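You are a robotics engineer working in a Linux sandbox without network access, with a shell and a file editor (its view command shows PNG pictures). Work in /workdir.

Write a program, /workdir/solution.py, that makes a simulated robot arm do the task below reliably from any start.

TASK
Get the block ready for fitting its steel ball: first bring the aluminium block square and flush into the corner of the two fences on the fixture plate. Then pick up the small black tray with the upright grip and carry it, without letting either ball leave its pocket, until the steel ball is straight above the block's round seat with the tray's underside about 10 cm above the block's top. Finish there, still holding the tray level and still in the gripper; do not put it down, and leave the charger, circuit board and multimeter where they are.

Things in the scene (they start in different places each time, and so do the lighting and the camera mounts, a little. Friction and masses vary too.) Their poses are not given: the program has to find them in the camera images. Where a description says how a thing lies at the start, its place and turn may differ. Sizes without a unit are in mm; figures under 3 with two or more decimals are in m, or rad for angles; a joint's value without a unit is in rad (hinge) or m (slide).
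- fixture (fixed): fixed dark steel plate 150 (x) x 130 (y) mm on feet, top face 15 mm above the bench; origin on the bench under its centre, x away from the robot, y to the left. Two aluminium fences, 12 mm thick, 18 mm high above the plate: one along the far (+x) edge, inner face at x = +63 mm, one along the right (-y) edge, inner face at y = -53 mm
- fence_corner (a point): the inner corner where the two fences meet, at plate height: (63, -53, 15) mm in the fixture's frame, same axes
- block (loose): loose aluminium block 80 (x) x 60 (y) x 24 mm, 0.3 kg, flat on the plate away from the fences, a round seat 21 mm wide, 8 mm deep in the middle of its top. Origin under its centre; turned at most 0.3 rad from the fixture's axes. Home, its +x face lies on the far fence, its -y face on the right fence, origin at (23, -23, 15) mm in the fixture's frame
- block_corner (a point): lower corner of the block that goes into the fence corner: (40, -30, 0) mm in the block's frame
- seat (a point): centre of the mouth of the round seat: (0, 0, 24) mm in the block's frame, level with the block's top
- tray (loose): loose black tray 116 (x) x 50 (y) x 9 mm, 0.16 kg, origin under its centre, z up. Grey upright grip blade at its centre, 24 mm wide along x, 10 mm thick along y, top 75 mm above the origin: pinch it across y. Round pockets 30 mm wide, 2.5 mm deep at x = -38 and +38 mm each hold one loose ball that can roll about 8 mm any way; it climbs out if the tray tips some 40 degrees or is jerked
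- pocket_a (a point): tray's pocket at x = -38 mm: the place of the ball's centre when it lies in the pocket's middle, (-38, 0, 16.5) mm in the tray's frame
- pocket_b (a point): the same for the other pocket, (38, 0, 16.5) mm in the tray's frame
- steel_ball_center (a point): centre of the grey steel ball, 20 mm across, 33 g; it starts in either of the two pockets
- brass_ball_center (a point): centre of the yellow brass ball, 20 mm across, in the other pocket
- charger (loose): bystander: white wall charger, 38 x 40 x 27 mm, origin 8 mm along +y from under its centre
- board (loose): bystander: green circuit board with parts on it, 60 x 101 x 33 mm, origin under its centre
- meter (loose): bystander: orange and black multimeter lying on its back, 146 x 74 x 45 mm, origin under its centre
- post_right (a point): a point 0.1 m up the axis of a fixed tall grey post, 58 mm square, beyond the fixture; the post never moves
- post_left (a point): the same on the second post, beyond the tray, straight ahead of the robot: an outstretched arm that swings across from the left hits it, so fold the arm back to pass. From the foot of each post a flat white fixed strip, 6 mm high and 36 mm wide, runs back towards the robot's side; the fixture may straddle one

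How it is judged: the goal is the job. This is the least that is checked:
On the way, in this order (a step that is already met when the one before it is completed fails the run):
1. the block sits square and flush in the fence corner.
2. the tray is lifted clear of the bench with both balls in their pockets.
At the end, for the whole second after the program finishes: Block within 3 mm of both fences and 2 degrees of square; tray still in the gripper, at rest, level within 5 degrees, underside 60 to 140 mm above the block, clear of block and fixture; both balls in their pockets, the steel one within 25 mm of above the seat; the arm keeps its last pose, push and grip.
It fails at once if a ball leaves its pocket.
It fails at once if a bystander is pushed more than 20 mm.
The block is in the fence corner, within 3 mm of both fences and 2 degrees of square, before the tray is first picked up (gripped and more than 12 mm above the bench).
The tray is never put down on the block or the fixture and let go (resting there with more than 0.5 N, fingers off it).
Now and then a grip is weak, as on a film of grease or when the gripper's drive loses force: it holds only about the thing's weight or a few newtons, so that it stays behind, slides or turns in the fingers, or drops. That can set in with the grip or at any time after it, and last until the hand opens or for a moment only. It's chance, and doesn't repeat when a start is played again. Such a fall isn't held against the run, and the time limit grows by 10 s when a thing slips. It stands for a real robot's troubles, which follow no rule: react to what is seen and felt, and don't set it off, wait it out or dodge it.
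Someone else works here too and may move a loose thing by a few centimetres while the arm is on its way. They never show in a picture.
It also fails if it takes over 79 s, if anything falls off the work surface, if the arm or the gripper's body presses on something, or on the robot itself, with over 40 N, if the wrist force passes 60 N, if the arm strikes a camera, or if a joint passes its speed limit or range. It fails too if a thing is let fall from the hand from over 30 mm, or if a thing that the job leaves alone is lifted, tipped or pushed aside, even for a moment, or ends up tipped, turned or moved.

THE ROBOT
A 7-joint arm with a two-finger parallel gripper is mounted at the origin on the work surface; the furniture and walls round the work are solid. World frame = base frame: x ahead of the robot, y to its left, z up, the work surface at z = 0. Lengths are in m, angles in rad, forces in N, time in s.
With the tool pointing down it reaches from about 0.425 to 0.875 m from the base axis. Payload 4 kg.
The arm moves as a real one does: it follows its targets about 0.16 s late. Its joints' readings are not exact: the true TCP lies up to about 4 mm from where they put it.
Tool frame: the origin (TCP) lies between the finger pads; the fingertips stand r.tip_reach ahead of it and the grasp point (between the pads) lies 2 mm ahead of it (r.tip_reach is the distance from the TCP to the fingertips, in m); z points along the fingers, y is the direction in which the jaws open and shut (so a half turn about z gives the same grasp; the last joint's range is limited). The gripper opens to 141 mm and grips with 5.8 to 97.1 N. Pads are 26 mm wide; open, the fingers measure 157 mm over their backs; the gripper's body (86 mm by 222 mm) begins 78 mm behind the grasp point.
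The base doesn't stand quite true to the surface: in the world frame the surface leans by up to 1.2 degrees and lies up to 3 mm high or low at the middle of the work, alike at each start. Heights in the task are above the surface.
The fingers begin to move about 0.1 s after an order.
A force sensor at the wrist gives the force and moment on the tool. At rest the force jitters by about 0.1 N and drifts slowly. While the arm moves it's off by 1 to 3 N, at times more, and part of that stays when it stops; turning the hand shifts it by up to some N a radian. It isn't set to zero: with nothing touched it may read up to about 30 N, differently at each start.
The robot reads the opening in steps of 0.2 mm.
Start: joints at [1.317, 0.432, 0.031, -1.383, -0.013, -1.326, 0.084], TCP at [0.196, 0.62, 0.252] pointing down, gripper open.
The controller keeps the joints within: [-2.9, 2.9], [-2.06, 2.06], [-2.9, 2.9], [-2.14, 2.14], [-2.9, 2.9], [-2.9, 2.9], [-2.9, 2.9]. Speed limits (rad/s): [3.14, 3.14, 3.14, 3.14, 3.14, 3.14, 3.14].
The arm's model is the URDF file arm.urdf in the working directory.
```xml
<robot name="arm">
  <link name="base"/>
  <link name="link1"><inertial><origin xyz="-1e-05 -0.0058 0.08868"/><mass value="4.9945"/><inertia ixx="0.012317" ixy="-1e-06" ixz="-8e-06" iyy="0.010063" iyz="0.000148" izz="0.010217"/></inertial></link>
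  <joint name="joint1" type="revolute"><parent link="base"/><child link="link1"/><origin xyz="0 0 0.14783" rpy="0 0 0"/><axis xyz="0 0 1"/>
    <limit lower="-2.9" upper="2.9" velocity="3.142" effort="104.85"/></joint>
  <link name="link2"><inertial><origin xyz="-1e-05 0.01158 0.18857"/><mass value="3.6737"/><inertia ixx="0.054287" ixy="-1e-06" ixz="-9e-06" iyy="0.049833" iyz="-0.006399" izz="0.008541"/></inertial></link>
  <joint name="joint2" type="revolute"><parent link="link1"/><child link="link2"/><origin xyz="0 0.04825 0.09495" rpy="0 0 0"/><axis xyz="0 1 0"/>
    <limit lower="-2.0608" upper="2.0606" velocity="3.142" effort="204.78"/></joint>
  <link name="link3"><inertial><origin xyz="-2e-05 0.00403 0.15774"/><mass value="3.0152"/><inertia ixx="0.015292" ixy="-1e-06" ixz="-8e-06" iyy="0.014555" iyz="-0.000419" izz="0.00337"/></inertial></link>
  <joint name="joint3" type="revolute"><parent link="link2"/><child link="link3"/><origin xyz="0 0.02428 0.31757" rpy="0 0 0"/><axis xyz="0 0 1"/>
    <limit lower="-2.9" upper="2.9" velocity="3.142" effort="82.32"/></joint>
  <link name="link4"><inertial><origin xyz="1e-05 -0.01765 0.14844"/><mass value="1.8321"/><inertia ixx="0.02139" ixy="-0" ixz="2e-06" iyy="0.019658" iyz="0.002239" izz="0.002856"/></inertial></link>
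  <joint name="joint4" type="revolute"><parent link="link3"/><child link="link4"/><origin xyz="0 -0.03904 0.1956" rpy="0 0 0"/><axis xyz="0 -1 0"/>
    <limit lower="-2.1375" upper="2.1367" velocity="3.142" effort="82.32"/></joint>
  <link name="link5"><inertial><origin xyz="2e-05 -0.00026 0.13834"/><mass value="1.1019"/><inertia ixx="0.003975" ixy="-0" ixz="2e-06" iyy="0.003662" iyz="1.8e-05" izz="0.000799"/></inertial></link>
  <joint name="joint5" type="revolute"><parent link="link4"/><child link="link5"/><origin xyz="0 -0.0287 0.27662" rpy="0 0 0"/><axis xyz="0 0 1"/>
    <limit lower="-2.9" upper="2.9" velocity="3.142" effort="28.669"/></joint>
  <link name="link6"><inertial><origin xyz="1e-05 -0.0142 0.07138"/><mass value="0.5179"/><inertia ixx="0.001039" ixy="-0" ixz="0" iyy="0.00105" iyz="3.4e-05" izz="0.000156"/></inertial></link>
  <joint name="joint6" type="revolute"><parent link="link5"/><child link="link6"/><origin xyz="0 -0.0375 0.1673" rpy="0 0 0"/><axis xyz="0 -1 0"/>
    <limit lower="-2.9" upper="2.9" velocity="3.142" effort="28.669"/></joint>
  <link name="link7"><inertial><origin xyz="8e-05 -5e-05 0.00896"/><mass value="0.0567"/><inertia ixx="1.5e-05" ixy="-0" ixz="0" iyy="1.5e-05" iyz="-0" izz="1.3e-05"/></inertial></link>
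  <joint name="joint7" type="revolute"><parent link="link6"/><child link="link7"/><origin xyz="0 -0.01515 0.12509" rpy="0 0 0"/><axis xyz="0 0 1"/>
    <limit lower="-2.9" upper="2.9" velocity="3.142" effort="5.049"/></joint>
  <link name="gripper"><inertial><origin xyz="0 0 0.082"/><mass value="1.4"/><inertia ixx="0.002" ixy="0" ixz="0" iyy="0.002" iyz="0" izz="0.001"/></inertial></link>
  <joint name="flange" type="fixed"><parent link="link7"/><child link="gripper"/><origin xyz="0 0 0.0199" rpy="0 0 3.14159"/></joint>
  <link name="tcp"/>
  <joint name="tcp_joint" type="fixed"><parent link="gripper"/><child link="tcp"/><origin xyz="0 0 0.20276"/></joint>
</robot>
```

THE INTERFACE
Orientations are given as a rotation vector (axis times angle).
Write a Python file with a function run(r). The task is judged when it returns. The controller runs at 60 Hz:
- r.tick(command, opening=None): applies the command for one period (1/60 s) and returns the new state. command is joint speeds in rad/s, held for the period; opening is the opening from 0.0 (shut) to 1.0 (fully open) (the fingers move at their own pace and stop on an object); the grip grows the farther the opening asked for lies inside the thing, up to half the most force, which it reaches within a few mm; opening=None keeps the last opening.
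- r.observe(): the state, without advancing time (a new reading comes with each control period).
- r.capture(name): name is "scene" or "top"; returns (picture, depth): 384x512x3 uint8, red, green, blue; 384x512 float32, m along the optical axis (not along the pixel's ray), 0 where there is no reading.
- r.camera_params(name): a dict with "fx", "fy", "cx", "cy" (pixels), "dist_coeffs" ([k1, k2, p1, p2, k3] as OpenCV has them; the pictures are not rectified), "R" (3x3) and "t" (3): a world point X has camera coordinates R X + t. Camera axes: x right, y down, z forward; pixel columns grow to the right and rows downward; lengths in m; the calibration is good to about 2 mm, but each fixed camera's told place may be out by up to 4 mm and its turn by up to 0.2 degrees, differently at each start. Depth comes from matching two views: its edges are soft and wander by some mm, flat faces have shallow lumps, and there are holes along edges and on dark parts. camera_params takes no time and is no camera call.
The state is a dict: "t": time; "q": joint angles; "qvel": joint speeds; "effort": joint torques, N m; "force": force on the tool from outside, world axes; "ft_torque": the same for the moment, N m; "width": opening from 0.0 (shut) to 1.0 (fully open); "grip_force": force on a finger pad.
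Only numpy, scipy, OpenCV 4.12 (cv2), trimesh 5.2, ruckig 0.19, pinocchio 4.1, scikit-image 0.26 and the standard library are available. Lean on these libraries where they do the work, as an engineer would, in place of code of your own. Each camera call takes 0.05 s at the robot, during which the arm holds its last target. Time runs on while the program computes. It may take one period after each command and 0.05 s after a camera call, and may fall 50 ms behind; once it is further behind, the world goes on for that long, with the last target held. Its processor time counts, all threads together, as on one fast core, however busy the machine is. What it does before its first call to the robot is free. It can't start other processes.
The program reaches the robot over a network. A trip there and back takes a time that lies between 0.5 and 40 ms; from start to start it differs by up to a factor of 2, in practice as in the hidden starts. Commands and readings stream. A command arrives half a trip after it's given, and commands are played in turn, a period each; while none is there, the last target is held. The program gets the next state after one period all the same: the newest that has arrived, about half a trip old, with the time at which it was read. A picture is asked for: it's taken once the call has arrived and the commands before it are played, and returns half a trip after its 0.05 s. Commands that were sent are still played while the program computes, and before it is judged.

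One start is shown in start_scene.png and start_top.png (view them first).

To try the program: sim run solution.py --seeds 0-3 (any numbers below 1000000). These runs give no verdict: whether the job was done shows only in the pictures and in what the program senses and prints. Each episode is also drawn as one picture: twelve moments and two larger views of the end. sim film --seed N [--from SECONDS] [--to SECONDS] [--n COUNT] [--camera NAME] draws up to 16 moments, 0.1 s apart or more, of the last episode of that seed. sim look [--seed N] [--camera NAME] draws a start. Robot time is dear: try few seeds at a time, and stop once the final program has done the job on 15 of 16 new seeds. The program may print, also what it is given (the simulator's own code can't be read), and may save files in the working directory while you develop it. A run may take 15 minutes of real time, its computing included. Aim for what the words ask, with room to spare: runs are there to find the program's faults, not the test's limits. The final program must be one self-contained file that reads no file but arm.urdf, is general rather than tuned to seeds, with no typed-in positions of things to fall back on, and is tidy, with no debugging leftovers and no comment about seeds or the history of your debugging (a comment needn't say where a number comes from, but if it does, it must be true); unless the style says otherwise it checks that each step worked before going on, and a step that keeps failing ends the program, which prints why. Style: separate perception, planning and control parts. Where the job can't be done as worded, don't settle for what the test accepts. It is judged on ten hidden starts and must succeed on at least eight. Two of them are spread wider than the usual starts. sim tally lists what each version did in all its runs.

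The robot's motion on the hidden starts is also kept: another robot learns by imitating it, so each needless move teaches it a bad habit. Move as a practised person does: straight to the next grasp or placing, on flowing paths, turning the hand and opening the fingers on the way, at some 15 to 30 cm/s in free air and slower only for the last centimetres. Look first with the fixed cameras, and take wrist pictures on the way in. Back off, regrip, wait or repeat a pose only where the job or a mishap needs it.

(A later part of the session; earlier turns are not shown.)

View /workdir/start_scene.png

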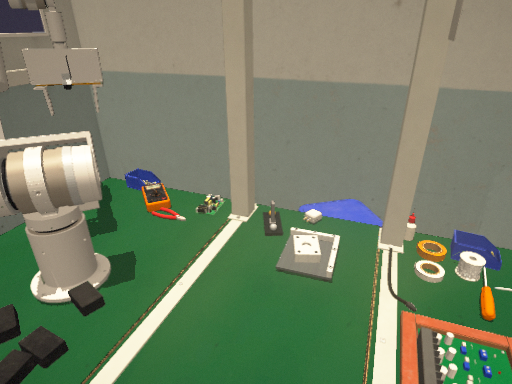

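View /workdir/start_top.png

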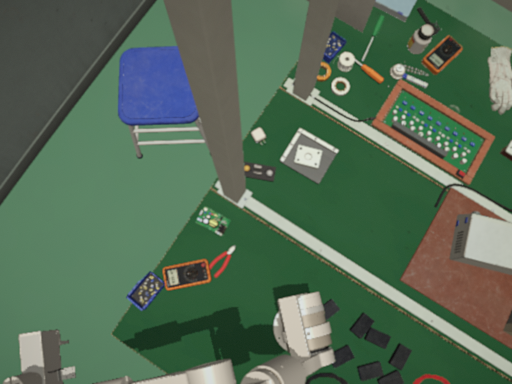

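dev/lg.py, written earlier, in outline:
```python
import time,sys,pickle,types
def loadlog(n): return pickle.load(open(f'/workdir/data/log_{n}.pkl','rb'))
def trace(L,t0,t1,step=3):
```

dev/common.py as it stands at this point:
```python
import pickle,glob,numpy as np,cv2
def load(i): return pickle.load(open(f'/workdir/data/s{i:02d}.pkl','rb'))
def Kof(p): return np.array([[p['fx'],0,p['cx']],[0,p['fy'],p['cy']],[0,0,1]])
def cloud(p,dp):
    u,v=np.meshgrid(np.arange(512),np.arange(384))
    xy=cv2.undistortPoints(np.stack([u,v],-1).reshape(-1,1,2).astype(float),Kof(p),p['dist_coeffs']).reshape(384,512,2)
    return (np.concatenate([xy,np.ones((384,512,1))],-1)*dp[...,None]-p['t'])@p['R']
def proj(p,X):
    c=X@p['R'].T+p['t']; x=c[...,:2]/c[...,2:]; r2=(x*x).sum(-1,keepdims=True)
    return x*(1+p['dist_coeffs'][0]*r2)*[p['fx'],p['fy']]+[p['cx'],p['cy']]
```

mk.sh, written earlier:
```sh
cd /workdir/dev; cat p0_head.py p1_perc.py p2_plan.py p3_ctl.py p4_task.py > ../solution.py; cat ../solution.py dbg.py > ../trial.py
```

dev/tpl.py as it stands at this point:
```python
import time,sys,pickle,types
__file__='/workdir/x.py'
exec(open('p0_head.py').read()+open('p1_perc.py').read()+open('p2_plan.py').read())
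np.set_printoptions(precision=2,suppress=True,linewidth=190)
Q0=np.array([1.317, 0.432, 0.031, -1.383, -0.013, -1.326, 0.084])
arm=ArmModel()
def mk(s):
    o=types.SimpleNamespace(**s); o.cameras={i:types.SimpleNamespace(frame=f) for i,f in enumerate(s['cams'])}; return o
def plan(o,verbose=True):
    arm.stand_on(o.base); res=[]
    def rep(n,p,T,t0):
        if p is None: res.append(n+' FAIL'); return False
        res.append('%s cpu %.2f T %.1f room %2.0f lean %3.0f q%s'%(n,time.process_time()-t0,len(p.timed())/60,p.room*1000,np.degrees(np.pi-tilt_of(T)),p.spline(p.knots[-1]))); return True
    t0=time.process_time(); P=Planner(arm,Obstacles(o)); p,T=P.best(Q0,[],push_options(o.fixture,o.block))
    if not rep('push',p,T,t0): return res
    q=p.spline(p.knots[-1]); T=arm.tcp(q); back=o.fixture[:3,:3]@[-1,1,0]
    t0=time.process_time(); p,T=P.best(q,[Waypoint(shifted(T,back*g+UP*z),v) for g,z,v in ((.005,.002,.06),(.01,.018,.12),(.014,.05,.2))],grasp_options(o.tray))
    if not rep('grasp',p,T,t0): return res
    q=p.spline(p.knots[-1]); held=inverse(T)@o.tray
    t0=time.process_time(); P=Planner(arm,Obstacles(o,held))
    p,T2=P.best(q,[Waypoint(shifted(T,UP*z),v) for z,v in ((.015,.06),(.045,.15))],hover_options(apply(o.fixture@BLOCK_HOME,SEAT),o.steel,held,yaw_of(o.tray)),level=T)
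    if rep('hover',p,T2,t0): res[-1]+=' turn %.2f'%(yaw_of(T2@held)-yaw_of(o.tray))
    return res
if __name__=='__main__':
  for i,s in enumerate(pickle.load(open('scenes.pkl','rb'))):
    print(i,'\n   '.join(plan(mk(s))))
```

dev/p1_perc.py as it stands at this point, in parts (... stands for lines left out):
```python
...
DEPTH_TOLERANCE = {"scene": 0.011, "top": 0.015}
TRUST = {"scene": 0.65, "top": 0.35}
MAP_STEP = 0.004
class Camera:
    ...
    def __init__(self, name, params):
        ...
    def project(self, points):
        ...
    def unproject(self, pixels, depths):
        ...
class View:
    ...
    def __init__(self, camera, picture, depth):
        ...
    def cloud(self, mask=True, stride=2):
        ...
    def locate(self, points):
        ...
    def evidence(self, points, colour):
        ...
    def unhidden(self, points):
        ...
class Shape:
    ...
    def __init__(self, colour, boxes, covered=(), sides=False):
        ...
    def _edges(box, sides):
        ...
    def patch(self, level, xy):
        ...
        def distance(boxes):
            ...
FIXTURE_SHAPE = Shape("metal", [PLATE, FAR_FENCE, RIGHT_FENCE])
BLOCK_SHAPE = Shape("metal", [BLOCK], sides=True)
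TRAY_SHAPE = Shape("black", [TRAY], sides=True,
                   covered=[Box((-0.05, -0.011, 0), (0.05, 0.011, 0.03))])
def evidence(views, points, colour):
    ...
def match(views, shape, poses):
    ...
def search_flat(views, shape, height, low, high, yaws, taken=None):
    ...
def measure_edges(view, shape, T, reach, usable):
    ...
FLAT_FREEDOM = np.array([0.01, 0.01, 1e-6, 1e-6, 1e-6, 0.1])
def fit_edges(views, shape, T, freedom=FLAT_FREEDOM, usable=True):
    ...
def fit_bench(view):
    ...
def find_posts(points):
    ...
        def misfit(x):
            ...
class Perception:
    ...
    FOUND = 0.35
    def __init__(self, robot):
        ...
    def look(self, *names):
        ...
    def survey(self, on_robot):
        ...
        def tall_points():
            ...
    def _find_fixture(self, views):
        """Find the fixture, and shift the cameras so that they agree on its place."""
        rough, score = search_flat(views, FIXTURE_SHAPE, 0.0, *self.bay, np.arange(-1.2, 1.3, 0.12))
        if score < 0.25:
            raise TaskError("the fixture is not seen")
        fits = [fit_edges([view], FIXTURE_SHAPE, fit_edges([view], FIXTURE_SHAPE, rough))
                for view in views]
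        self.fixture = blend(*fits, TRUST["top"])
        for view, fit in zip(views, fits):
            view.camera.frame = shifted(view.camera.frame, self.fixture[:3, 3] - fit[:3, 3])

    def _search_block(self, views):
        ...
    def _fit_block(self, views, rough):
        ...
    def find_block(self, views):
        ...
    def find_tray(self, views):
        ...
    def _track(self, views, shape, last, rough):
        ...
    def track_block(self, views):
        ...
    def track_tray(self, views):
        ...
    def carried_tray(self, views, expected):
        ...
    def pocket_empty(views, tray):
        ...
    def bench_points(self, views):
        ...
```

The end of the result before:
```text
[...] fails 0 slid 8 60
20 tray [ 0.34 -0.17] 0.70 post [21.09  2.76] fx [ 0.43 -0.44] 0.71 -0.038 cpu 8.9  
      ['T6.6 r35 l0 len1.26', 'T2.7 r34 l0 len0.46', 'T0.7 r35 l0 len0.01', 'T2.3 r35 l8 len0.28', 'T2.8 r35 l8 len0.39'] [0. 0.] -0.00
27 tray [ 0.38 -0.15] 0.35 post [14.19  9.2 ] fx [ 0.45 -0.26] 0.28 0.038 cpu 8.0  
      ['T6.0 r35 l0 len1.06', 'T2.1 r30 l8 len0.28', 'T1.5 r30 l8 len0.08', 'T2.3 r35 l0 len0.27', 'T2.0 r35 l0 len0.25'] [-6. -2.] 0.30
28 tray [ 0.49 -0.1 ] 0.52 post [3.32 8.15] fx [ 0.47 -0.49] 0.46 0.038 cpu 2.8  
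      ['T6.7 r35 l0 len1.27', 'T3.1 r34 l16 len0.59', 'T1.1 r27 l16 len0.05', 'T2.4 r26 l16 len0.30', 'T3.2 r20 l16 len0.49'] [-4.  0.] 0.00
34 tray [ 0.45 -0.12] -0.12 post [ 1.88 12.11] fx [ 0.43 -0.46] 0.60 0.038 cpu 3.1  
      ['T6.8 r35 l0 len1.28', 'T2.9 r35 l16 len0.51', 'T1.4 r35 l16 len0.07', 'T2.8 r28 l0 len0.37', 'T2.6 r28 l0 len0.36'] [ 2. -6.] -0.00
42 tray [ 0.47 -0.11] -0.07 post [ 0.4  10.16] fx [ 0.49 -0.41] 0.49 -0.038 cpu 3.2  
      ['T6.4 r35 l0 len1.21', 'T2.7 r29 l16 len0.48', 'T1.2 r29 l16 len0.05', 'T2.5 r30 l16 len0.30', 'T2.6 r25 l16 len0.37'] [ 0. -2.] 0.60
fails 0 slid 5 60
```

```bash
cd /workdir; sim run trial.py --seeds 2-5 --film; sim run trial.py --seeds 103 --film;  sim run trial.py --seeds 126 --film
```

```text
seed 2: ran (14.59 s, 0.44 s of it while the program computed)
  peaks (forces smoothed over 0.04 s; joint_speed as a share of its limit): {'wrist_N': 16.1, 'joint_speed': 0.37}
  printed:
     0.37 survey fx [ 510.4 -301.4   20.9] gaps [ 39.7  45.6 -15.8] tray [ 470.2 -180.8   17.2] steel -0.038 post [ 62.7 163.5]
     4.40  block seen 1 [78.2 83.6] [ 39.2  46.1 -15.8]
     6.40 move from  0.45 room 35 lean 0 -> None load [-3.8  2.2  2.5]
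     7.00 press True [7.7 9.1] Fz 6.4 meas [-7.4 -0.2 38.4]
     7.06  tray seen 1 [58.9 59.6] [ 470.4 -180.4   16.8]
     8.47  tray seen 1 [58.2 59.6] [ 470.3 -179.9   16. ]
     8.47  block seen 1 [62.5 67.9] [-1.8  0.8  0.1]
     9.28 move from  7.16 room 19 lean 0 -> None load [ 0.3  0.1 -0.7]
     9.76 close True w 9.8 gf 49 [-0.3  0.   0.7]
    10.51  carried [38.8 67.9] d [ 0.   0.4 -2.1] [-0.   0.   0.7] tilt 0.2 pocket-seat [-107.4  123.1    0.1]
    11.86 move from  9.76 room 19 lean 0 -> None load [ 0.3 -0.2  0.1]
    12.17  carried [69.7 69.7] d [0.2 1.4 0. ] [-0.   0.4  0.8] tilt 0.6 pocket-seat [ -2.4  -0.1 101.4]
    12.17  block seen 1 [60.1 69.1] [-1.3  0.9  0.1]
    Done: the block is in the corner and the steel ball is held above its seat.
      after 1 s:13.29  carried [63.8 65. ] d [0.2 1.1 0.3] [-0.  -0.   0.8] tilt 0.2 pocket-seat [ -2.2  -0.6 101.1]
    log 233114
seed 3: ran (15.72 s, 0.59 s of it while the program computed)
  peaks (forces smoothed over 0.04 s; joint_speed as a share of its limit): {'wrist_N': 17.63, 'joint_speed': 0.43}
  printed:
     0.38 survey fx [ 533.3 -333.9   31.4] gaps [ 51.4  36.8 -11.8] tray [ 526.6 -144.2   43.7] steel 0.038 post [ 61.4 129.1]
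     4.59  block seen 1 [88.  93.2] [ 51.1  36.6 -11.9]
     6.66 move from  0.47 room 34 lean 0 -> None load [-3.5  3.1  2.5]
     7.01 press True [ 7.1 12.2] Fz 10.8 meas [-6.7  3.2 39.3]
     7.06  tray seen 1 [90.2 94.6] [ 527.8 -143.    43.6]
     9.03  tray seen 1 [82.3 91.4] [ 527.5 -143.3   43.6]
     9.03  block seen 1 [72.8 82.4] [-0.6  1.2  1.1]
     9.82 move from  7.18 room 30 lean 24 -> None load [ 0.2  0.3 -0.5]
    10.31 close True w 9.8 gf 49 [-0.6  0.3  0.5]
    11.11  carried [38.4 51.2] d [-0.  -3.4 -2.5] [0. 0. 1.] tilt 0.2 pocket-seat [ -9.5 225.3  -1.4]
    12.72 move from 10.36 room 29 lean 24 -> None load [-0.   0.  -0.1]
    13.25  carried [40.2 50.6] d [-0.1 -3.3  1. ] [0.  0.1 0.4] tilt 0.4 pocket-seat [  1.2  -0.2 100.6]
    13.25  block seen 1 [62.8 72.4] [-0.4  1.3  0.8]
    Done: the block is in the corner and the steel ball is held above its seat.
      after 1 s:14.37  carried [46.  49.4] d [-0.2 -3.3  1.3] [ 0.  -0.3  0.5] tilt 0.1 pocket-seat [ -0.   -2.1 101.3]
    log 152287
seed 4: ran (17.02 s, 0.52 s of it while the program computed)
  peaks (forces smoothed over 0.04 s; joint_speed as a share of its limit): {'wrist_N': 18.21, 'joint_speed': 0.42}
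  printed:
     0.33 survey fx [ 417.8 -406.7   23.9] gaps [33.4 22.1  1. ] tray [ 538.1 -108.4   48.6] steel 0.038 post [ 32.9 112.1]
     4.70  block seen 1 [88.8 91.4] [33.2 22.2  1.1]
     6.68 move from  0.43 room 35 lean 0 -> None load [-4.2  2.6  3.3]
     7.53 press True [ 6.8 11.8] Fz 11.1 meas [-4.9  1.  39.4]
     7.58  tray seen 1 [58.4 78. ] [ 537.6 -108.8   48.4]
     9.67  tray seen 1 [75.4 83.7] [ 537.7 -108.7   48.4]
     9.67  block seen 1 [70.1 78.2] [-0.8  1.8  0.8]
    10.45 move from  7.72 room 26 lean 40 -> None load [-0.1  0.2 -0.3]
    10.93 close True w 9.8 gf 49 [-0.2  0.6  2.1]
    11.73  carried [51.3 81.9] d [ 3.8  0.6 -3.3] [-0.  -1.2  0.1] tilt 1.1 pocket-seat [115.3 344.8  -1.7]
    14.00 move from 10.98 room 24 lean 40 -> None load [0.3 0.1 0.2]
    14.61  carried [85.8 87.9] d [0.  0.8 1.1] [0.  0.2 0.2] tilt 0.4 pocket-seat [ -1.1   3.1 100.7]
    14.61  block seen 1 [56.3 76.2] [-0.8  1.5  0.5]
    Done: the block is in the corner and the steel ball is held above its seat.
      after 1 s:15.72  carried [78.8 84.6] d [-0.   0.7  0.7] [0.  0.2 0.2] tilt 0.4 pocket-seat [ -2.5   1.4 100.4]
    log 260036
seed 5: ran (15.07 s, 0.6 s of it while the program computed)
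  peaks (forces smoothed over 0.04 s; joint_speed as a share of its limit): {'wrist_N': 17.84, 'joint_speed': 0.43}
  printed:
     0.39 survey fx [ 447.6 -262.1   34. ] gaps [45.3 44.7 12.9] tray [ 448.4 -114.    30.2] steel 0.038 post [79.8 74. ]
     4.32  block seen 1 [79.9 79.5] [44.2 43.8 12.3]
     6.53 move from  0.50 room 35 lean 0 -> None load [-5.   1.8  2.7]
     6.90 press True [ 7.1 11. ] Fz 9.9 meas [-7.2  2.7 39.3]
     6.95  tray seen 1 [66.8 74.5] [ 448.7 -113.7   30.3]
     8.52  tray seen 1 [64.2 76. ] [ 448.6 -113.7   30.3]
     8.52  block seen 1 [75.3 89. ] [-0.6  1.5  0.7]
     9.33 move from  7.06 room 28 lean 16 -> None load [ 0.1 -0.  -0.1]
     9.82 close True w 9.8 gf 49 [-0.6  0.3  0.8]
    10.62  carried [19.6 50.4] d [ 0.  -2.3 -2.9] [0.  0.2 0.2] tilt 0.3 pocket-seat [  1.8 173.7  -1.4]
    12.00 move from  9.87 room 18 lean 16 -> None load [ 0.2  0.1 -0.2]
    12.61  carried [68.3 78.7] d [-0.2 -2.4  0.9] [-0.   0.   0.3] tilt 0.3 pocket-seat [ -0.5   0.2 101.1]
    12.61  block seen 1 [62.1 83.1] [-1.   0.3 -0.2]
    Done: the block is in the corner and the steel ball is held above its seat.
      after 1 s:13.72  carried [57.  69.1] d [-0.2 -2.7  0.4] [-0.   0.1  0.5] tilt 0.3 pocket-seat [ -0.8  -2.3 100.5]
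    log 198192
seed 2 drawn, picture: /workdir/pics/film_25_2.png
seed 3 drawn, picture: /workdir/pics/film_25_3.png
seed 4 drawn, picture: /workdir/pics/film_25_4.png
seed 5 drawn, picture: /workdir/pics/film_25_5.png
4 run
seed 103: stopped at 0.24 s: the program stopped with an error, or used up its computing time (0.24 s, 0.13 s of it while the program computed)
  peaks (forces smoothed over 0.04 s; joint_speed as a share of its limit): {'wrist_N': 0.01, 'joint_speed': 0.0}
  printed:
    Traceback (most recent call last):
      File "/workdir/trial.py", line 1477, in run
        for _ in range(60): spy.tick(np.zeros(7),LOG['ticks'][-1][1])
                                                 ~~~~~~~~~~~~^^^^
    IndexError: list index out of range
    Stopped: the fixture is not seen
    log 292139
1 run
seed 126: ran (19.67 s, 0.84 s of it while the program computed)
  peaks (forces smoothed over 0.04 s; joint_speed as a share of its limit): {'wrist_N': 18.94, 'joint_speed': 0.43}
  printed:
     0.35 survey fx [ 500.3 -269.8   19.8] gaps [44.7 33.3 11.8] tray [478.1 -86.6  26.6] steel -0.038 post [39.3 67.2]
     4.33  block seen 1 [87.  88.5] [44.4 33.5 12. ]
     6.43 move from  0.45 room 35 lean 0 -> None load [-5.   2.5  1.6]
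     6.67 press True [ 7.8 10.6] Fz 8.2 meas [-7.2  2.4 39.1]
     6.72  tray seen 1 [63.8 73.8] [478.6 -86.7  26.6]
     8.65  tray seen 1 [63.3 66.8] [478.4 -86.8  26.7]
     8.65  block seen 1 [67.9 73.8] [-1.2  0.   0. ]
     9.43 move from  7.26 room 23 lean 32 -> None load [-0.2  0.2 -0.4]
     9.92 close True w 23.8 gf 49 [-0.5 -0.4  0.9]
    11.07 move from  9.92 room 13 lean 32 -> None load [-0.4 -0.1 -0.8]
    take_tray: no room for the hand beside the post, so the tray was slid clear
    13.42  tray seen 1 [64.6 64.6] [ 453.4 -119.7   26.8]
    13.42  block seen 1 [66.  79.2] [-1.3  0.9 -0.1]
    14.23 move from 11.58 room 33 lean 16 -> None load [ 0.2 -0.2 -0.3]
    14.72 close True w 9.8 gf 49 [-0.4  0.8  1.5]
    15.47  carried [19.3 55. ] d [ 3.9 -2.3 -4. ] [-0.  -0.   0.3] tilt 0.2 pocket-seat [-109.4  144.9   -3.2]
    16.94 move from 14.72 room 28 lean 16 -> None load [ 0.1 -0.2  0.1]
    17.24  carried [62.4 62.4] d [ 0.2 -2.6  1.1] [-0.   0.6  0.4] tilt 0.9 pocket-seat [ -0.9  -3.2 102.2]
    17.24  block seen 1 [56.3 77.2] [-1.3  0.5 -0. ]
    Done: the block is in the corner and the steel ball is held above its seat.
      after 1 s:18.37  carried [72. 72.] d [ 0.2 -2.6  1.1] [-0.   0.7  0.6] tilt 0.9 pocket-seat [ -0.3  -3.2 102.1]
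    log 164260
seed 126 drawn, picture: /workdir/pics/film_27_126.png
1 run
```

```bash
cd /workdir/dev; cat > t7.py <<'E'
from lg import *
class Fake:
    def __init__(s,P,shots): s.P=P; s.shots=shots
    def camera_params(s,n): return s.P[n]
    def capture(s,n): return s.shots[n]
if __name__=='__main__':
    np.set_printoptions(precision=3)
    L=loadlog(sys.argv[1]); p=Perception(Fake(L['params'],{s[0]:s[4] for s in L['shots'][:2]})); V=p.first_views
    arm=ArmModel(); arm.stand_on(p.base)
    try: p.survey(lambda P:arm.covers(L['shots'][0][2]['q'],P))
    except TaskError as e: print(e)
    print(p.bay)
    for vs in (V,V[:1],V[1:]):
        T,s=search_flat(vs,FIXTURE_SHAPE,0.0,*p.bay,np.arange(-1.2,1.3,.12)); print(T[:2,3],yaw_of(T),s)
    xs=np.arange(.7,.25,-.002); ys=np.arange(0,-.55,-.002); rows=[]
    for h in (.015,.033):
        P=grid_points(xs,ys,[h]).reshape(len(xs),len(ys),3)
        rows.append(np.hstack([v.evidence(P,'metal') for v in V]+[evidence(V,P,'metal')]))
    cv2.imwrite('a.png',cv2.resize((np.vstack(rows)*127+127).astype(np.uint8),None,fx=2,fy=2))
E
python t7.py 292139
```

View /workdir/dev/a.png

View /workdir/pics/film_27_126.png

```text
the fixture is not seen
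(array([ 0.178, -0.577]), array([0.838, 0.186]))
[ 0.386 -0.365] 0.5999999999999983 0.24853916466236115
[ 0.386 -0.365] 0.5999999999999983 0.6530948281288147
[ 0.39  -0.345] 0.7199999999999982 0.5105551481246948
```

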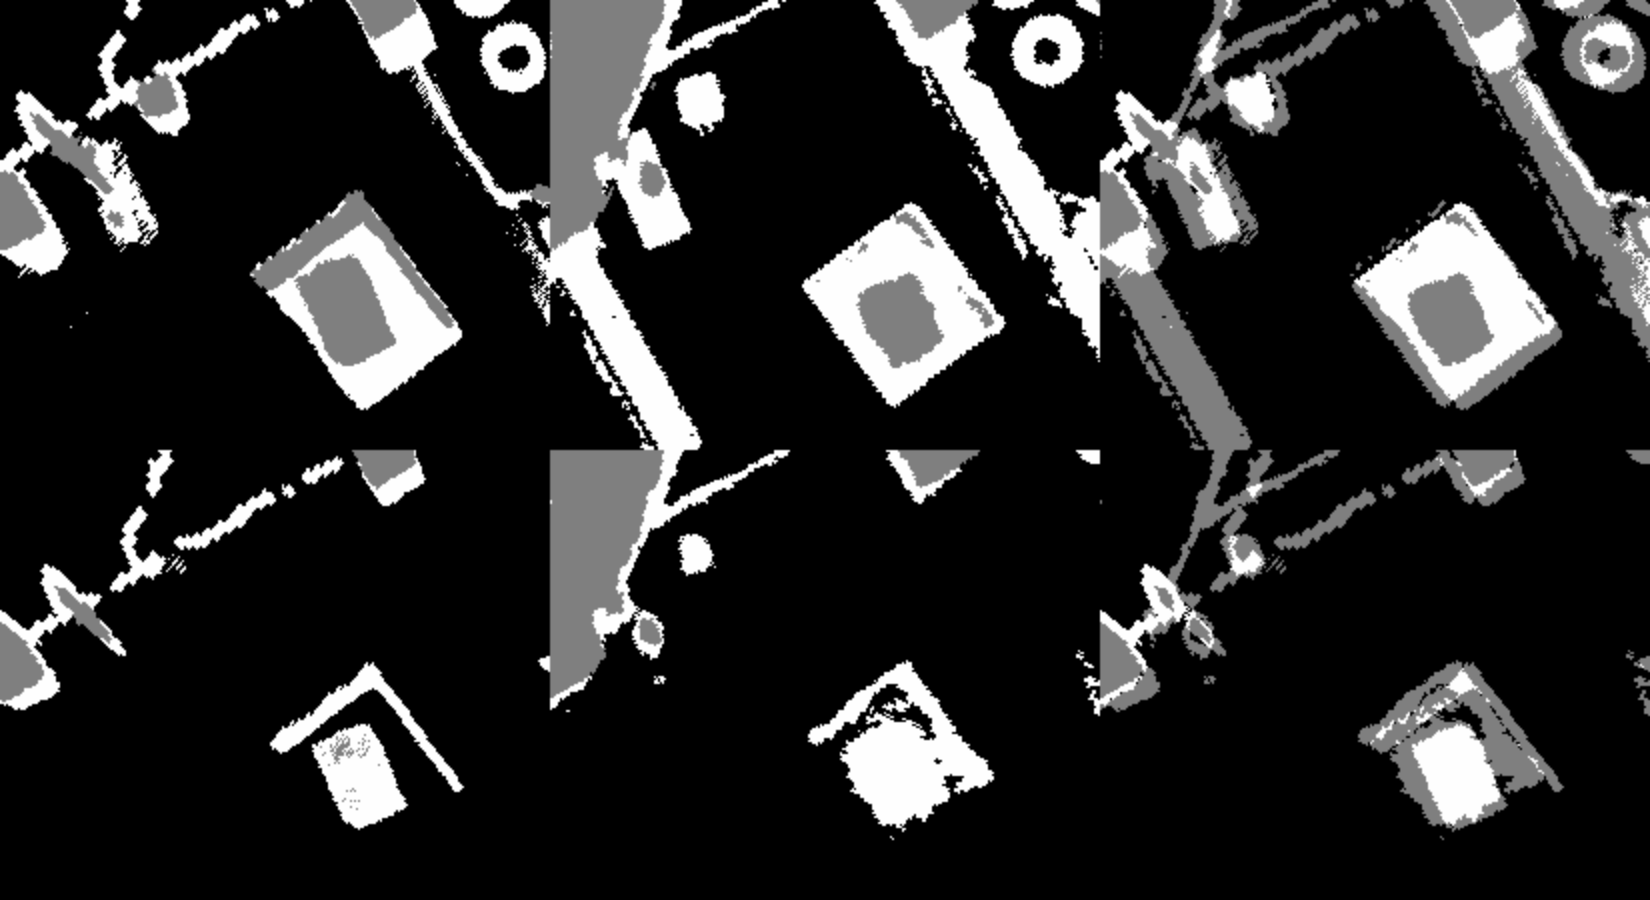

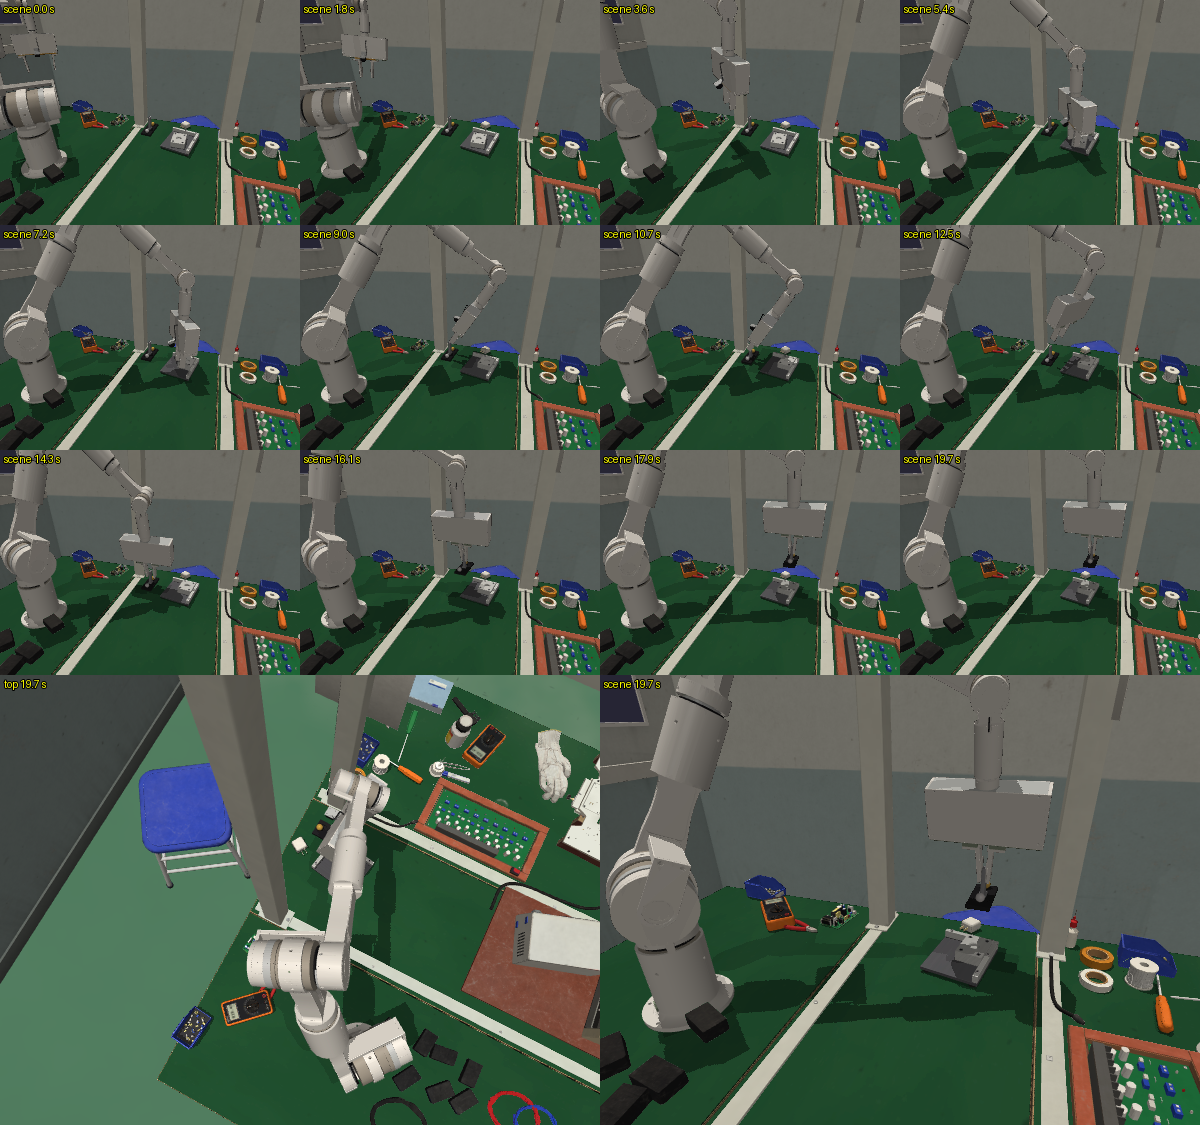

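```bash
cd /workdir/dev; python - <<'E'
s=open('p1_perc.py').read()
a=s.index("        rough, score = search_flat(views, FIXTURE_SHAPE"); b=s.index("        self.fixture = blend(*fits")
s=s[:a]+'''        window, yaws, fits = self.bay, np.arange(-1.2, 1.3, 0.1), []
        for view in views:
            rough, score = search_flat([view], FIXTURE_SHAPE, 0.0, *window, yaws)
            if score < 0.25:
                raise TaskError(f"the fixture is not seen by the {view.camera.name} camera")
            fits.append(fit_edges([view], FIXTURE_SHAPE, fit_edges([view], FIXTURE_SHAPE, rough)))
            window, yaws = (fits[0][:2, 3] - 0.02, fits[0][:2, 3] + 0.02), [yaw_of(fits[0])]
'''+s[b:]
open('p1_perc.py','w').write(s)
s=open('dbg.py').read()
s=s.replace("spy.tick(np.zeros(7),LOG['ticks'][-1][1])","spy.tick(np.zeros(7),LOG['ticks'][-1][1] if LOG['ticks'] else None)")
open('dbg.py','w').write(s)
E
sh mk.sh; cat > t8.py <<'E'
from t7 import *
import glob
from common import load
np.set_printoptions(precision=1)
src=[({n:d[n+'_p'] for n in TRUST},{n:d[n][0] for n in TRUST},'s%d'%i) for i in range(16) for d in [load(i)]] if len(sys.argv)>1 else []
for f in sorted(glob.glob('../data/log_*.pkl')):
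    L=pickle.load(open(f,'rb')); src.append((L['params'],{s[0]:s[4] for s in L['shots'][:2]},f[-10:-4]))
import lg
sf=lg.search_flat; sc=[]
def w(*a,**k):
    o=sf(*a,**k); sc.append(round(o[1],2)); return o
lg.search_flat=w
Q0=np.array([1.317, 0.432, 0.031, -1.383, -0.013, -1.326, 0.084]); arm=ArmModel()
for P,S,n in src:
    sc.clear(); p=Perception(Fake(P,S)); arm.stand_on(p.base); f0=[c.frame[:2,3].copy() for c in p.cameras.values()]; p.survey(lambda X:arm.covers(Q0,X))
    d=[c.frame[:2,3]-f for c,f in zip(p.cameras.values(),f0)]; po=sorted(p.posts,key=lambda p:-p[1,3])
    b=[fit_edges([v],BLOCK_SHAPE,p.block)[:2,3] for v in p.first_views]
    print(n,sc,'camdiff',(d[0]-d[1])*1e3,'blockdiff',(b[0]-b[1])*1e3,'posts',po[0][:2,3]*1e3,po[1][:2,3]*1e3,'%.1f %.1f'%tuple(np.degrees(yaw_of(x))%90 for x in po),p.pocket_empty(p.first_views,p.tray))
E
OMP_NUM_THREADS=1 python t8.py all; cd ..; sim run trial.py --seeds 103; sim run trial.py --seeds 6-11
```

```text
s0 [0.65, 0.58, 0.94, 0.74] camdiff [-5.   8.9] blockdiff [1.3 1.2] posts [481.1  -8.1] [ 696.6 -381.5] 29.9 30.5 False
s1 [0.68, 0.53, 0.98, 0.79] camdiff [4.3 2.7] blockdiff [0.8 1.4] posts [481.1 -11.4] [ 696.2 -386.7] 29.4 30.3 False
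s2 [0.59, 0.51, 0.94, 0.87] camdiff [ 4.3 -0.8] blockdiff [1.1 1. ] posts [481.8  -6. ] [ 697.9 -380. ] 30.1 31.7 False
s3 [0.67, 0.58, 0.96, 0.72] camdiff [-2.8  1.1] blockdiff [1.  1.1] posts [475.9  -9.7] [ 691.9 -382.3] 30.0 30.4 False
s4 [0.7, 0.6, 0.88, 0.88] camdiff [-1.6  1.3] blockdiff [1.1 1.2] posts [480.2  -9.8] [ 696.1 -382.4] 29.7 30.7 False
s5 [0.64, 0.62, 0.96, 0.92] camdiff [-1.2 -5.2] blockdiff [1.1 1.1] posts [481.8  -8.4] [ 698.9 -383.8] 29.2 30.8 False
s6 [0.64, 0.64, 0.95, 0.94] camdiff [ 1.4 -0. ] blockdiff [1.2 1.2] posts [481.3  -9.5] [ 697.3 -382.1] 31.1 29.7 False
s7 [0.58, 0.57, 0.94, 0.86] camdiff [-1.2  0.3] blockdiff [0.9 1.3] posts [482. -11.] [ 696.4 -383.9] 29.3 30.9 False
s8 [0.7, 0.62, 0.97, 0.89] camdiff [ 7.4 -1.1] blockdiff [0.5 1.3] posts [482.2  -8. ] [ 698.2 -382.5] 30.4 29.6 False
s9 [0.65, 0.51, 0.93, 0.88] camdiff [5.8 2.8] blockdiff [0.9 1.1] posts [481.3  -9.8] [ 695.5 -381.5] 30.9 30.4 False
s10 [0.6, 0.54, 0.89, 0.89] camdiff [1.6 4. ] blockdiff [1.3 1.6] posts [481.6  -9.3] [ 695.3 -382.4] 30.3 30.0 False
s11 [0.66, 0.55, 0.92, 0.82] camdiff [2.1 5.2] blockdiff [1.1 0.7] posts [480.4 -11.8] [ 694.9 -384.5] 29.8 30.2 False
s12 [0.63, 0.64, 0.93, 0.88] camdiff [-4.7 -1.7] blockdiff [-0.   0.8] posts [477.9  -8.5] [ 694.3 -383.3] 29.7 30.9 False
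s13 [0.65, 0.6, 0.92, 0.91] camdiff [6.6 0.4] blockdiff [1.3 1.3] posts [481.4 -11.1] [ 695.6 -383.7] 32.0 30.7 False
s14 [0.61, 0.55, 0.9, 0.86] camdiff [0.8 4.9] blockdiff [1.2 2. ] posts [479.4  -6.3] [ 695.2 -379.3] 31.2 30.9 False
s15 [0.62, 0.6, 0.98, 0.82] camdiff [-0.6  5.9] blockdiff [0.8 1. ] posts [481.4  -9.8] [ 695.6 -384.1] 29.8 29.7 False
121501 [0.71, 0.58, 0.98, 0.81] camdiff [4.4 2.6] blockdiff [0.9 1.4] posts [481.  -11.4] [ 695.6 -385.6] 29.7 30.2 False
152287 [0.64, 0.63, 0.94, 0.95] camdiff [-1.2 -5.3] blockdiff [1.1 1.1] posts [481.7  -8.4] [ 699.  -383.9] 29.5 31.2 False
164260 [0.64, 0.54, 0.89, 0.75] camdiff [ 2.2 -4.1] blockdiff [1.3 1.2] posts [483.1  -8.9] [ 697.  -380.8] 29.4 30.6 False
198192 [0.73, 0.6, 0.9, 0.86] camdiff [-1.6  1.3] blockdiff [1.1 1.2] posts [480.2  -9.9] [ 695.9 -382.1] 30.0 31.0 False
233114 [0.6, 0.55, 0.94, 0.85] camdiff [ 4.3 -0.8] blockdiff [1.1 1. ] posts [481.8  -6.1] [ 697.5 -379.5] 30.1 31.5 False
260036 [0.64, 0.54, 0.96, 0.7] camdiff [-2.9  1.2] blockdiff [1.  1.1] posts [475.9  -9.6] [ 692.1 -382.9] 30.4 30.1 False
269031 [0.65, 0.65, 0.94, 0.73] camdiff [-5.   8.8] blockdiff [1.3 1.2] posts [481.2  -8.1] [ 696.5 -381.1] 29.7 29.9 False
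292139 [0.66, 0.53, 0.94, 0.79] camdiff [ 3.8 14.5] blockdiff [1.1 0.8] posts [479.5  -9.2] [ 693.7 -380.5] 29.8 29.4 False
seed 103: ran (21.93 s, 1.04 s of it while the program computed)
  peaks (forces smoothed over 0.04 s; joint_speed as a share of its limit): {'wrist_N': 15.63, 'joint_speed': 0.42}
  printed:
     0.38 survey fx [ 391.5 -358.9   36.8] gaps [ 40.5  47.2 -12.7] tray [ 511.5 -105.7   24.1] steel 0.038 post [ 10.1 101.2]
     4.51  block seen 1 [84.9 88.1] [ 40.3  47.2 -13. ]
     6.74 move from  0.47 room 35 lean 0 -> None load [-4.1  2.3  2.7]
     7.49 press True [7.  8.7] Fz 5.7 meas [-4.8  1.7 39.1]
     7.55  tray seen 1 [47.4 59.4] [ 511.9 -105.3   24.2]
    10.13  tray seen 1 [67.7 69.6] [ 511.9 -105.5   24. ]
    10.13  block seen 1 [69.2 70.6] [-0.9  1.2  0.5]
    10.93 move from  8.19 room 33 lean 16 -> None load [ 0.  -0.2 -0.2]
    11.42 close True w 23.8 gf 49 [-0.1  0.2  0.6]
    12.75 move from 11.42 room 33 lean 16 -> None load [-0.2 -0.1 -0.7]
    take_tray: no room for the hand beside the post, so the tray was slid clear
    15.00  tray seen 1 [58.9 70.3] [ 457.7 -130.3   23.9]
    15.00  block seen 1 [63.3 69.9] [-1.2  0.5 -0.1]
    15.82 move from 13.30 room 32 lean 16 -> None load [ 0.6 -0.2 -0.7]
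    16.30 close True w 9.8 gf 49 [-0.   0.6  1.1]
    17.10  carried [34.7 59.6] d [ 0.  -1.7 -1.7] [-0.   0.4  0.5] tilt 0.6 pocket-seat [ 67.3 249.2  -1.1]
    18.90 move from 16.35 room 26 lean 16 -> None load [ 0.1  0.2 -0.1]
    19.51  carried [63.9 79.8] d [-3.4 -1.9  2.5] [0.  0.9 0.9] tilt 1.1 pocket-seat [ -3.   -0.9 102.2]
    19.51  block seen 1 [59.3 80.1] [-1.1  0.4  0.1]
    Done: the block is in the corner and the steel ball is held above its seat.
      after 1 s:20.63  carried [62.9 76.9] d [-0.2 -1.5  0.2] [-0.   0.2  0.4] tilt 0.4 pocket-seat [ -1.6  -0.9 100.2]
    log 292139
seed 103 drawn, picture: /workdir/pics/film_28_103.png
1 run
seed 6: ran (15.67 s, 0.53 s of it while the program computed)
  peaks (forces smoothed over 0.04 s; joint_speed as a share of its limit): {'wrist_N': 16.76, 'joint_speed': 0.35}
  printed:
     0.37 survey fx [ 427.1 -310.    35.2] gaps [44.9 39.5  7.8] tray [ 430.8 -162.6    3.2] steel 0.038 post [ 59.1 150. ]
     4.44  block seen 1 [82.9 80.2] [44.4 39.4  7.7]
     6.62 move from  0.46 room 35 lean 0 -> None load [-4.7  2.6  1.5]
     7.47 press True [ 8.2 11.7] Fz 8.5 meas [-7.3  3.5 39.4]
     7.53  tray seen 1 [53.5 62.1] [ 431.1 -162.1    3.2]
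     9.17  tray seen 1 [55.3 65.4] [ 431.8 -162.     3.3]
     9.17  block seen 1 [71.6 76.5] [-1.1  1.1  0.3]
     9.98 move from  7.67 room 35 lean 16 -> None load [-0.2  0.2 -0.6]
    10.48 close True w 9.8 gf 49 [-0.1  0.9  1.6]
    11.31  carried [31.  62.3] d [ 0.1 -2.7 -1.3] [0.  0.4 0.7] tilt 0.8 pocket-seat [  7.9 154.9  -2.1]
    12.62 move from 10.53 room 34 lean 16 -> None load [ 0.2 -0.1 -0.3]
    13.24  carried [49.5 60.2] d [-0.1 -2.1  0.5] [-0.   0.4  0.8] tilt 0.6 pocket-seat [ -0.2   0.5 100.9]
    13.24  block seen 1 [63.8 69.6] [-1.1  1.   0.4]
    Done: the block is in the corner and the steel ball is held above its seat.
      after 1 s:14.38  carried unseen [30.3 44.4]
    log 180935
seed 7: ran (15.54 s, 0.47 s of it while the program computed)
  peaks (forces smoothed over 0.04 s; joint_speed as a share of its limit): {'wrist_N': 18.37, 'joint_speed': 0.38}
  printed:
     0.38 survey fx [ 488.  -399.4   22.2] gaps [46.5 44.6 11.7] tray [ 480.5 -226.6   35.5] steel 0.038 post [126.4 176.4]
     4.75  block seen 1 [83.8 89. ] [46.  44.5 11.6]
     7.02 move from  0.47 room 35 lean 0 -> None load [-3.8  2.9  2.3]
     7.28 press True [ 7.6 11.2] Fz 10.4 meas [-6.1  2.  39.5]
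     7.34  tray seen 1 [73.9 85.5] [ 480.3 -226.8   35.6]
     8.97  tray seen 1 [79.5 91.9] [ 481.1 -226.1   35.3]
     8.97  block seen 1 [66.  73.6] [-0.6  1.1  0.3]
     9.78 move from  7.45 room 34 lean 0 -> None load [-0.1 -0.3 -0.4]
    10.28 close True w 9.8 gf 49 [-0.4  0.6  0.5]
    11.03  carried [42.4 62.6] d [-0.  -2.8 -1.3] [-0.  -0.   0.6] tilt 0.2 pocket-seat [ -6.8 205.5  -0. ]
    12.55 move from 10.28 room 35 lean 0 -> None load [-0.3 -0.3 -0.1]
    13.11  carried [85.1 88.2] d [ 0.1 -1.6  0.1] [ 0.   0.4 -0.3] tilt 0.7 pocket-seat [  0.6   0.  100. ]
    13.11  block seen 1 [66.4 75.5] [-1.   0.3  0.2]
    Done: the block is in the corner and the steel ball is held above its seat.
      after 1 s:14.24  carried [74.9 75.4] d [ 0.  -1.5  0. ] [ 0.   0.3 -0.1] tilt 0.6 pocket-seat [ -1.1  -2.  100.2]
    log 255203
seed 8: ran (14.87 s, 0.57 s of it while the program computed)
  peaks (forces smoothed over 0.04 s; joint_speed as a share of its limit): {'wrist_N': 17.12, 'joint_speed': 0.41}
  printed:
     0.42 survey fx [ 446.2 -294.3   20. ] gaps [ 27.9  43.4 -12.9] tray [ 536.5 -125.4   29. ] steel 0.038 post [  7.8 126.6]
     4.32  block seen 1 [73.6 86.3] [ 27.5  43.3 -13. ]
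     6.28 move from  0.52 room 35 lean 0 -> None load [-4.   3.   3.2]
     6.62 press True [ 7.5 10.6] Fz 10.2 meas [-6.4  3.5 38.9]
     6.67  tray hidden 1 [31.4 46. ] [ 536.5 -125.4   29. ]
     6.72  tray seen 2 [62.7 62.7] [ 536.5 -125.1   29.3]
     8.54  tray seen 1 [72.8 81.8] [ 536.5 -125.5   29.1]
     8.54  block seen 1 [70.1 72.8] [-1.4  0.6  0.4]
     9.34 move from  6.83 room 19 lean 48 -> None load [ 0.1  0.2 -0.1]
     9.82 close True w 9.8 gf 49 [-0.1  1.   1. ]
    10.57  carried [19.6 60.1] d [ 0.  -4.5 -3.5] [ 0.  -0.1  0.3] tilt 0.0 pocket-seat [ 95.6 200.   -2.3]
    12.09 move from  9.82 room 18 lean 48 -> None load [-0.2 -0.1 -0.6]
    12.40  carried [49.7 62.7] d [ 0.1 -4.8  1.4] [-0.   0.1  0.3] tilt 0.3 pocket-seat [ -0.8  -3.  101.9]
    12.40  block seen 1 [60.6 71.9] [-1.8  0.9 -0.1]
    Done: the block is in the corner and the steel ball is held above its seat.
      after 1 s:13.53  carried [40.4 57.5] d [ 0.  -4.7  1.3] [-0.   0.2  0.2] tilt 0.4 pocket-seat [ -1.1  -3.3 101.7]
    log 283456
seed 9: ran (15.6 s, 0.54 s of it while the program computed)
  peaks (forces smoothed over 0.04 s; joint_speed as a share of its limit): {'wrist_N': 14.2, 'joint_speed': 0.21}
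  printed:
     0.39 survey fx [ 448.4 -412.3   35.3] gaps [36.2 47.5 14.5] tray [ 479.5 -258.8   23.8] steel -0.038 post [103.6 228.4]
     4.83  block seen 1 [71. 81.] [35.8 47.2 14.2]
     6.98 move from  0.50 room 34 lean 0 -> None load [-4.5  2.4  2.1]
     7.75 press True [7.6 9.8] Fz 5.7 meas [-6.4  2.4 39.4]
     7.81  tray seen 1 [72.  81.3] [ 479.5 -258.6   23.9]
     9.34  tray seen 1 [71.9 76.8] [ 480.2 -258.2   23.7]
     9.34  block seen 1 [58.  63.8] [-0.4  1.1 -0.2]
    10.14 move from  7.91 room 33 lean 0 -> None load [-0.3  0.1 -0.2]
    10.62 close True w 9.8 gf 49 [-0.2  0.2 -0.2]
    11.38  carried [55.8 82.9] d [ 0.  -1.3 -1.7] [-0.  -0.   0.4] tilt 0.2 pocket-seat [-36.6 142.4   0.8]
    12.63 move from 10.62 room 35 lean 0 -> None load [ 0.3  0.1 -0.4]
    13.12  carried [65.3 73.7] d [ 0.1 -1.1  0.1] [0.  0.2 0.4] tilt 0.6 pocket-seat [  0.2  -0.3 100.8]
    13.12  block seen 1 [62.3 69.4] [-0.7  0.6 -0. ]
    Done: the block is in the corner and the steel ball is held above its seat.
      after 1 s:14.25  carried [77.1 79.3] d [ 0.1 -1.1  0.3] [-0.   0.1  0.3] tilt 0.5 pocket-seat [ -1.4  -2.1 101.1]
    log 119679
seed 10: ran (15.34 s, 0.51 s of it while the program computed)
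  peaks (forces smoothed over 0.04 s; joint_speed as a share of its limit): {'wrist_N': 17.57, 'joint_speed': 0.2}
  printed:
     0.38 survey fx [ 515.9 -387.5   21.8] gaps [39.1 31.5 12. ] tray [ 463.  -214.1    6.6] steel 0.038 post [ 41.9 201.4]
     4.76  block seen 1 [81.  76.6] [38.5 31.6 12.1]
     6.89 move from  0.46 room 34 lean 0 -> None load [-3.8  3.3  3.1]
     7.24 press True [ 7.4 10.8] Fz 9.7 meas [-4.5  0.8 39.3]
     7.30  tray seen 1 [64.6 65.2] [ 464.  -213.6    6.8]
     8.89  tray seen 1 [59.7 64.5] [ 463.7 -213.6    6.8]
     8.89  block seen 1 [76.  75.3] [-1.7  1.3  0.8]
     9.69 move from  7.41 room 33 lean 0 -> None load [-0.   0.4 -0.1]
    10.18 close True w 9.8 gf 49 [-0.1  0.1  0.9]
    10.98  carried [ 3.7 63.2] d [ 0.  -1.1 -3.6] [-0.  -0.8  0.5] tilt 0.6 pocket-seat [-45.8 190.7  -0.9]
    12.45 move from 10.22 room 35 lean 0 -> None load [-0.9 -1.   0.3]
    12.92  carried [42.9 61.7] d [ 0.   0.1 -2. ] [-0.  -1.1  0.8] tilt 0.8 pocket-seat [-0.6  1.9 98.9]
    12.92  block seen 1 [67.2 79.7] [-2.   0.1 -0.2]
    Done: the block is in the corner and the steel ball is held above its seat.
      after 1 s:14.04  carried [47.9 60.2] d [ 0.  -0.2 -1.9] [-0.  -1.1  0.5] tilt 0.8 pocket-seat [-2.1 -0.6 99. ]
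    log 262422
seed 11: ran (15.6 s, 0.5 s of it while the program computed)
  peaks (forces smoothed over 0.04 s; joint_speed as a share of its limit): {'wrist_N': 16.88, 'joint_speed': 0.41}
  printed:
     0.33 survey fx [ 401.8 -275.5   19.5] gaps [ 51.3  46.7 -12.5] tray [ 534.8 -154.5   19.1] steel 0.038 post [ -5.9 156.8]
     4.07  block seen 1 [80.1 87. ] [ 51.3  46.9 -12.5]
     6.42 move from  0.40 room 35 lean 0 -> None load [-3.5  2.6  3. ]
     6.83 press True [ 7.1 10.1] Fz 7.7 meas [-4.4  0.7 38.8]
     6.89  tray hidden 1 [0.4 9.3] [ 534.8 -154.5   19.1]
     6.94  tray seen 2 [79.5 79.5] [ 534.5 -155.2   19.5]
     9.01  tray seen 1 [67.9 67.9] [ 536.6 -153.6   18.9]
     9.01  block seen 1 [51.1 54. ] [-0.1  0.6 -0.3]
     9.81 move from  7.09 room 17 lean 16 -> None load [-0.1 -0.1  0.1]
    10.29 close True w 9.8 gf 49 [-0.5  0.2  0.9]
    11.11  carried [58.5 58.5] d [-0.   0.1 -0.4] [-0.  -0.9 -0.1] tilt 0.6 pocket-seat [138.  145.9   2.6]
    12.71 move from 10.35 room 15 lean 16 -> None load [-0.4 -0.6 -0.8]
    13.18  carried [43.5 54.8] d [ 0.  -0.4  2.9] [-0.   0.3  0.4] tilt 0.5 pocket-seat [ -0.5   0.  102.9]
    13.18  block seen 1 [46. 45.] [0.1 1.1 0.4]
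    Done: the block is in the corner and the steel ball is held above its seat.
      after 1 s:14.30  carried [47.9 58.3] d [ 0.  -0.3  3.1] [-0.   0.4  0.7] tilt 0.6 pocket-seat [ -1.6  -1.  103. ]
    log 049607
seed 6 drawn, picture: /workdir/pics/film_34_6.png
seed 7 drawn, picture: /workdir/pics/film_34_7.png
seed 8 drawn, picture: /workdir/pics/film_34_8.png
seed 9 drawn, picture: /workdir/pics/film_34_9.png
seed 10 drawn, picture: /workdir/pics/film_34_10.png
seed 11 drawn, picture: /workdir/pics/film_34_11.png
6 run
```

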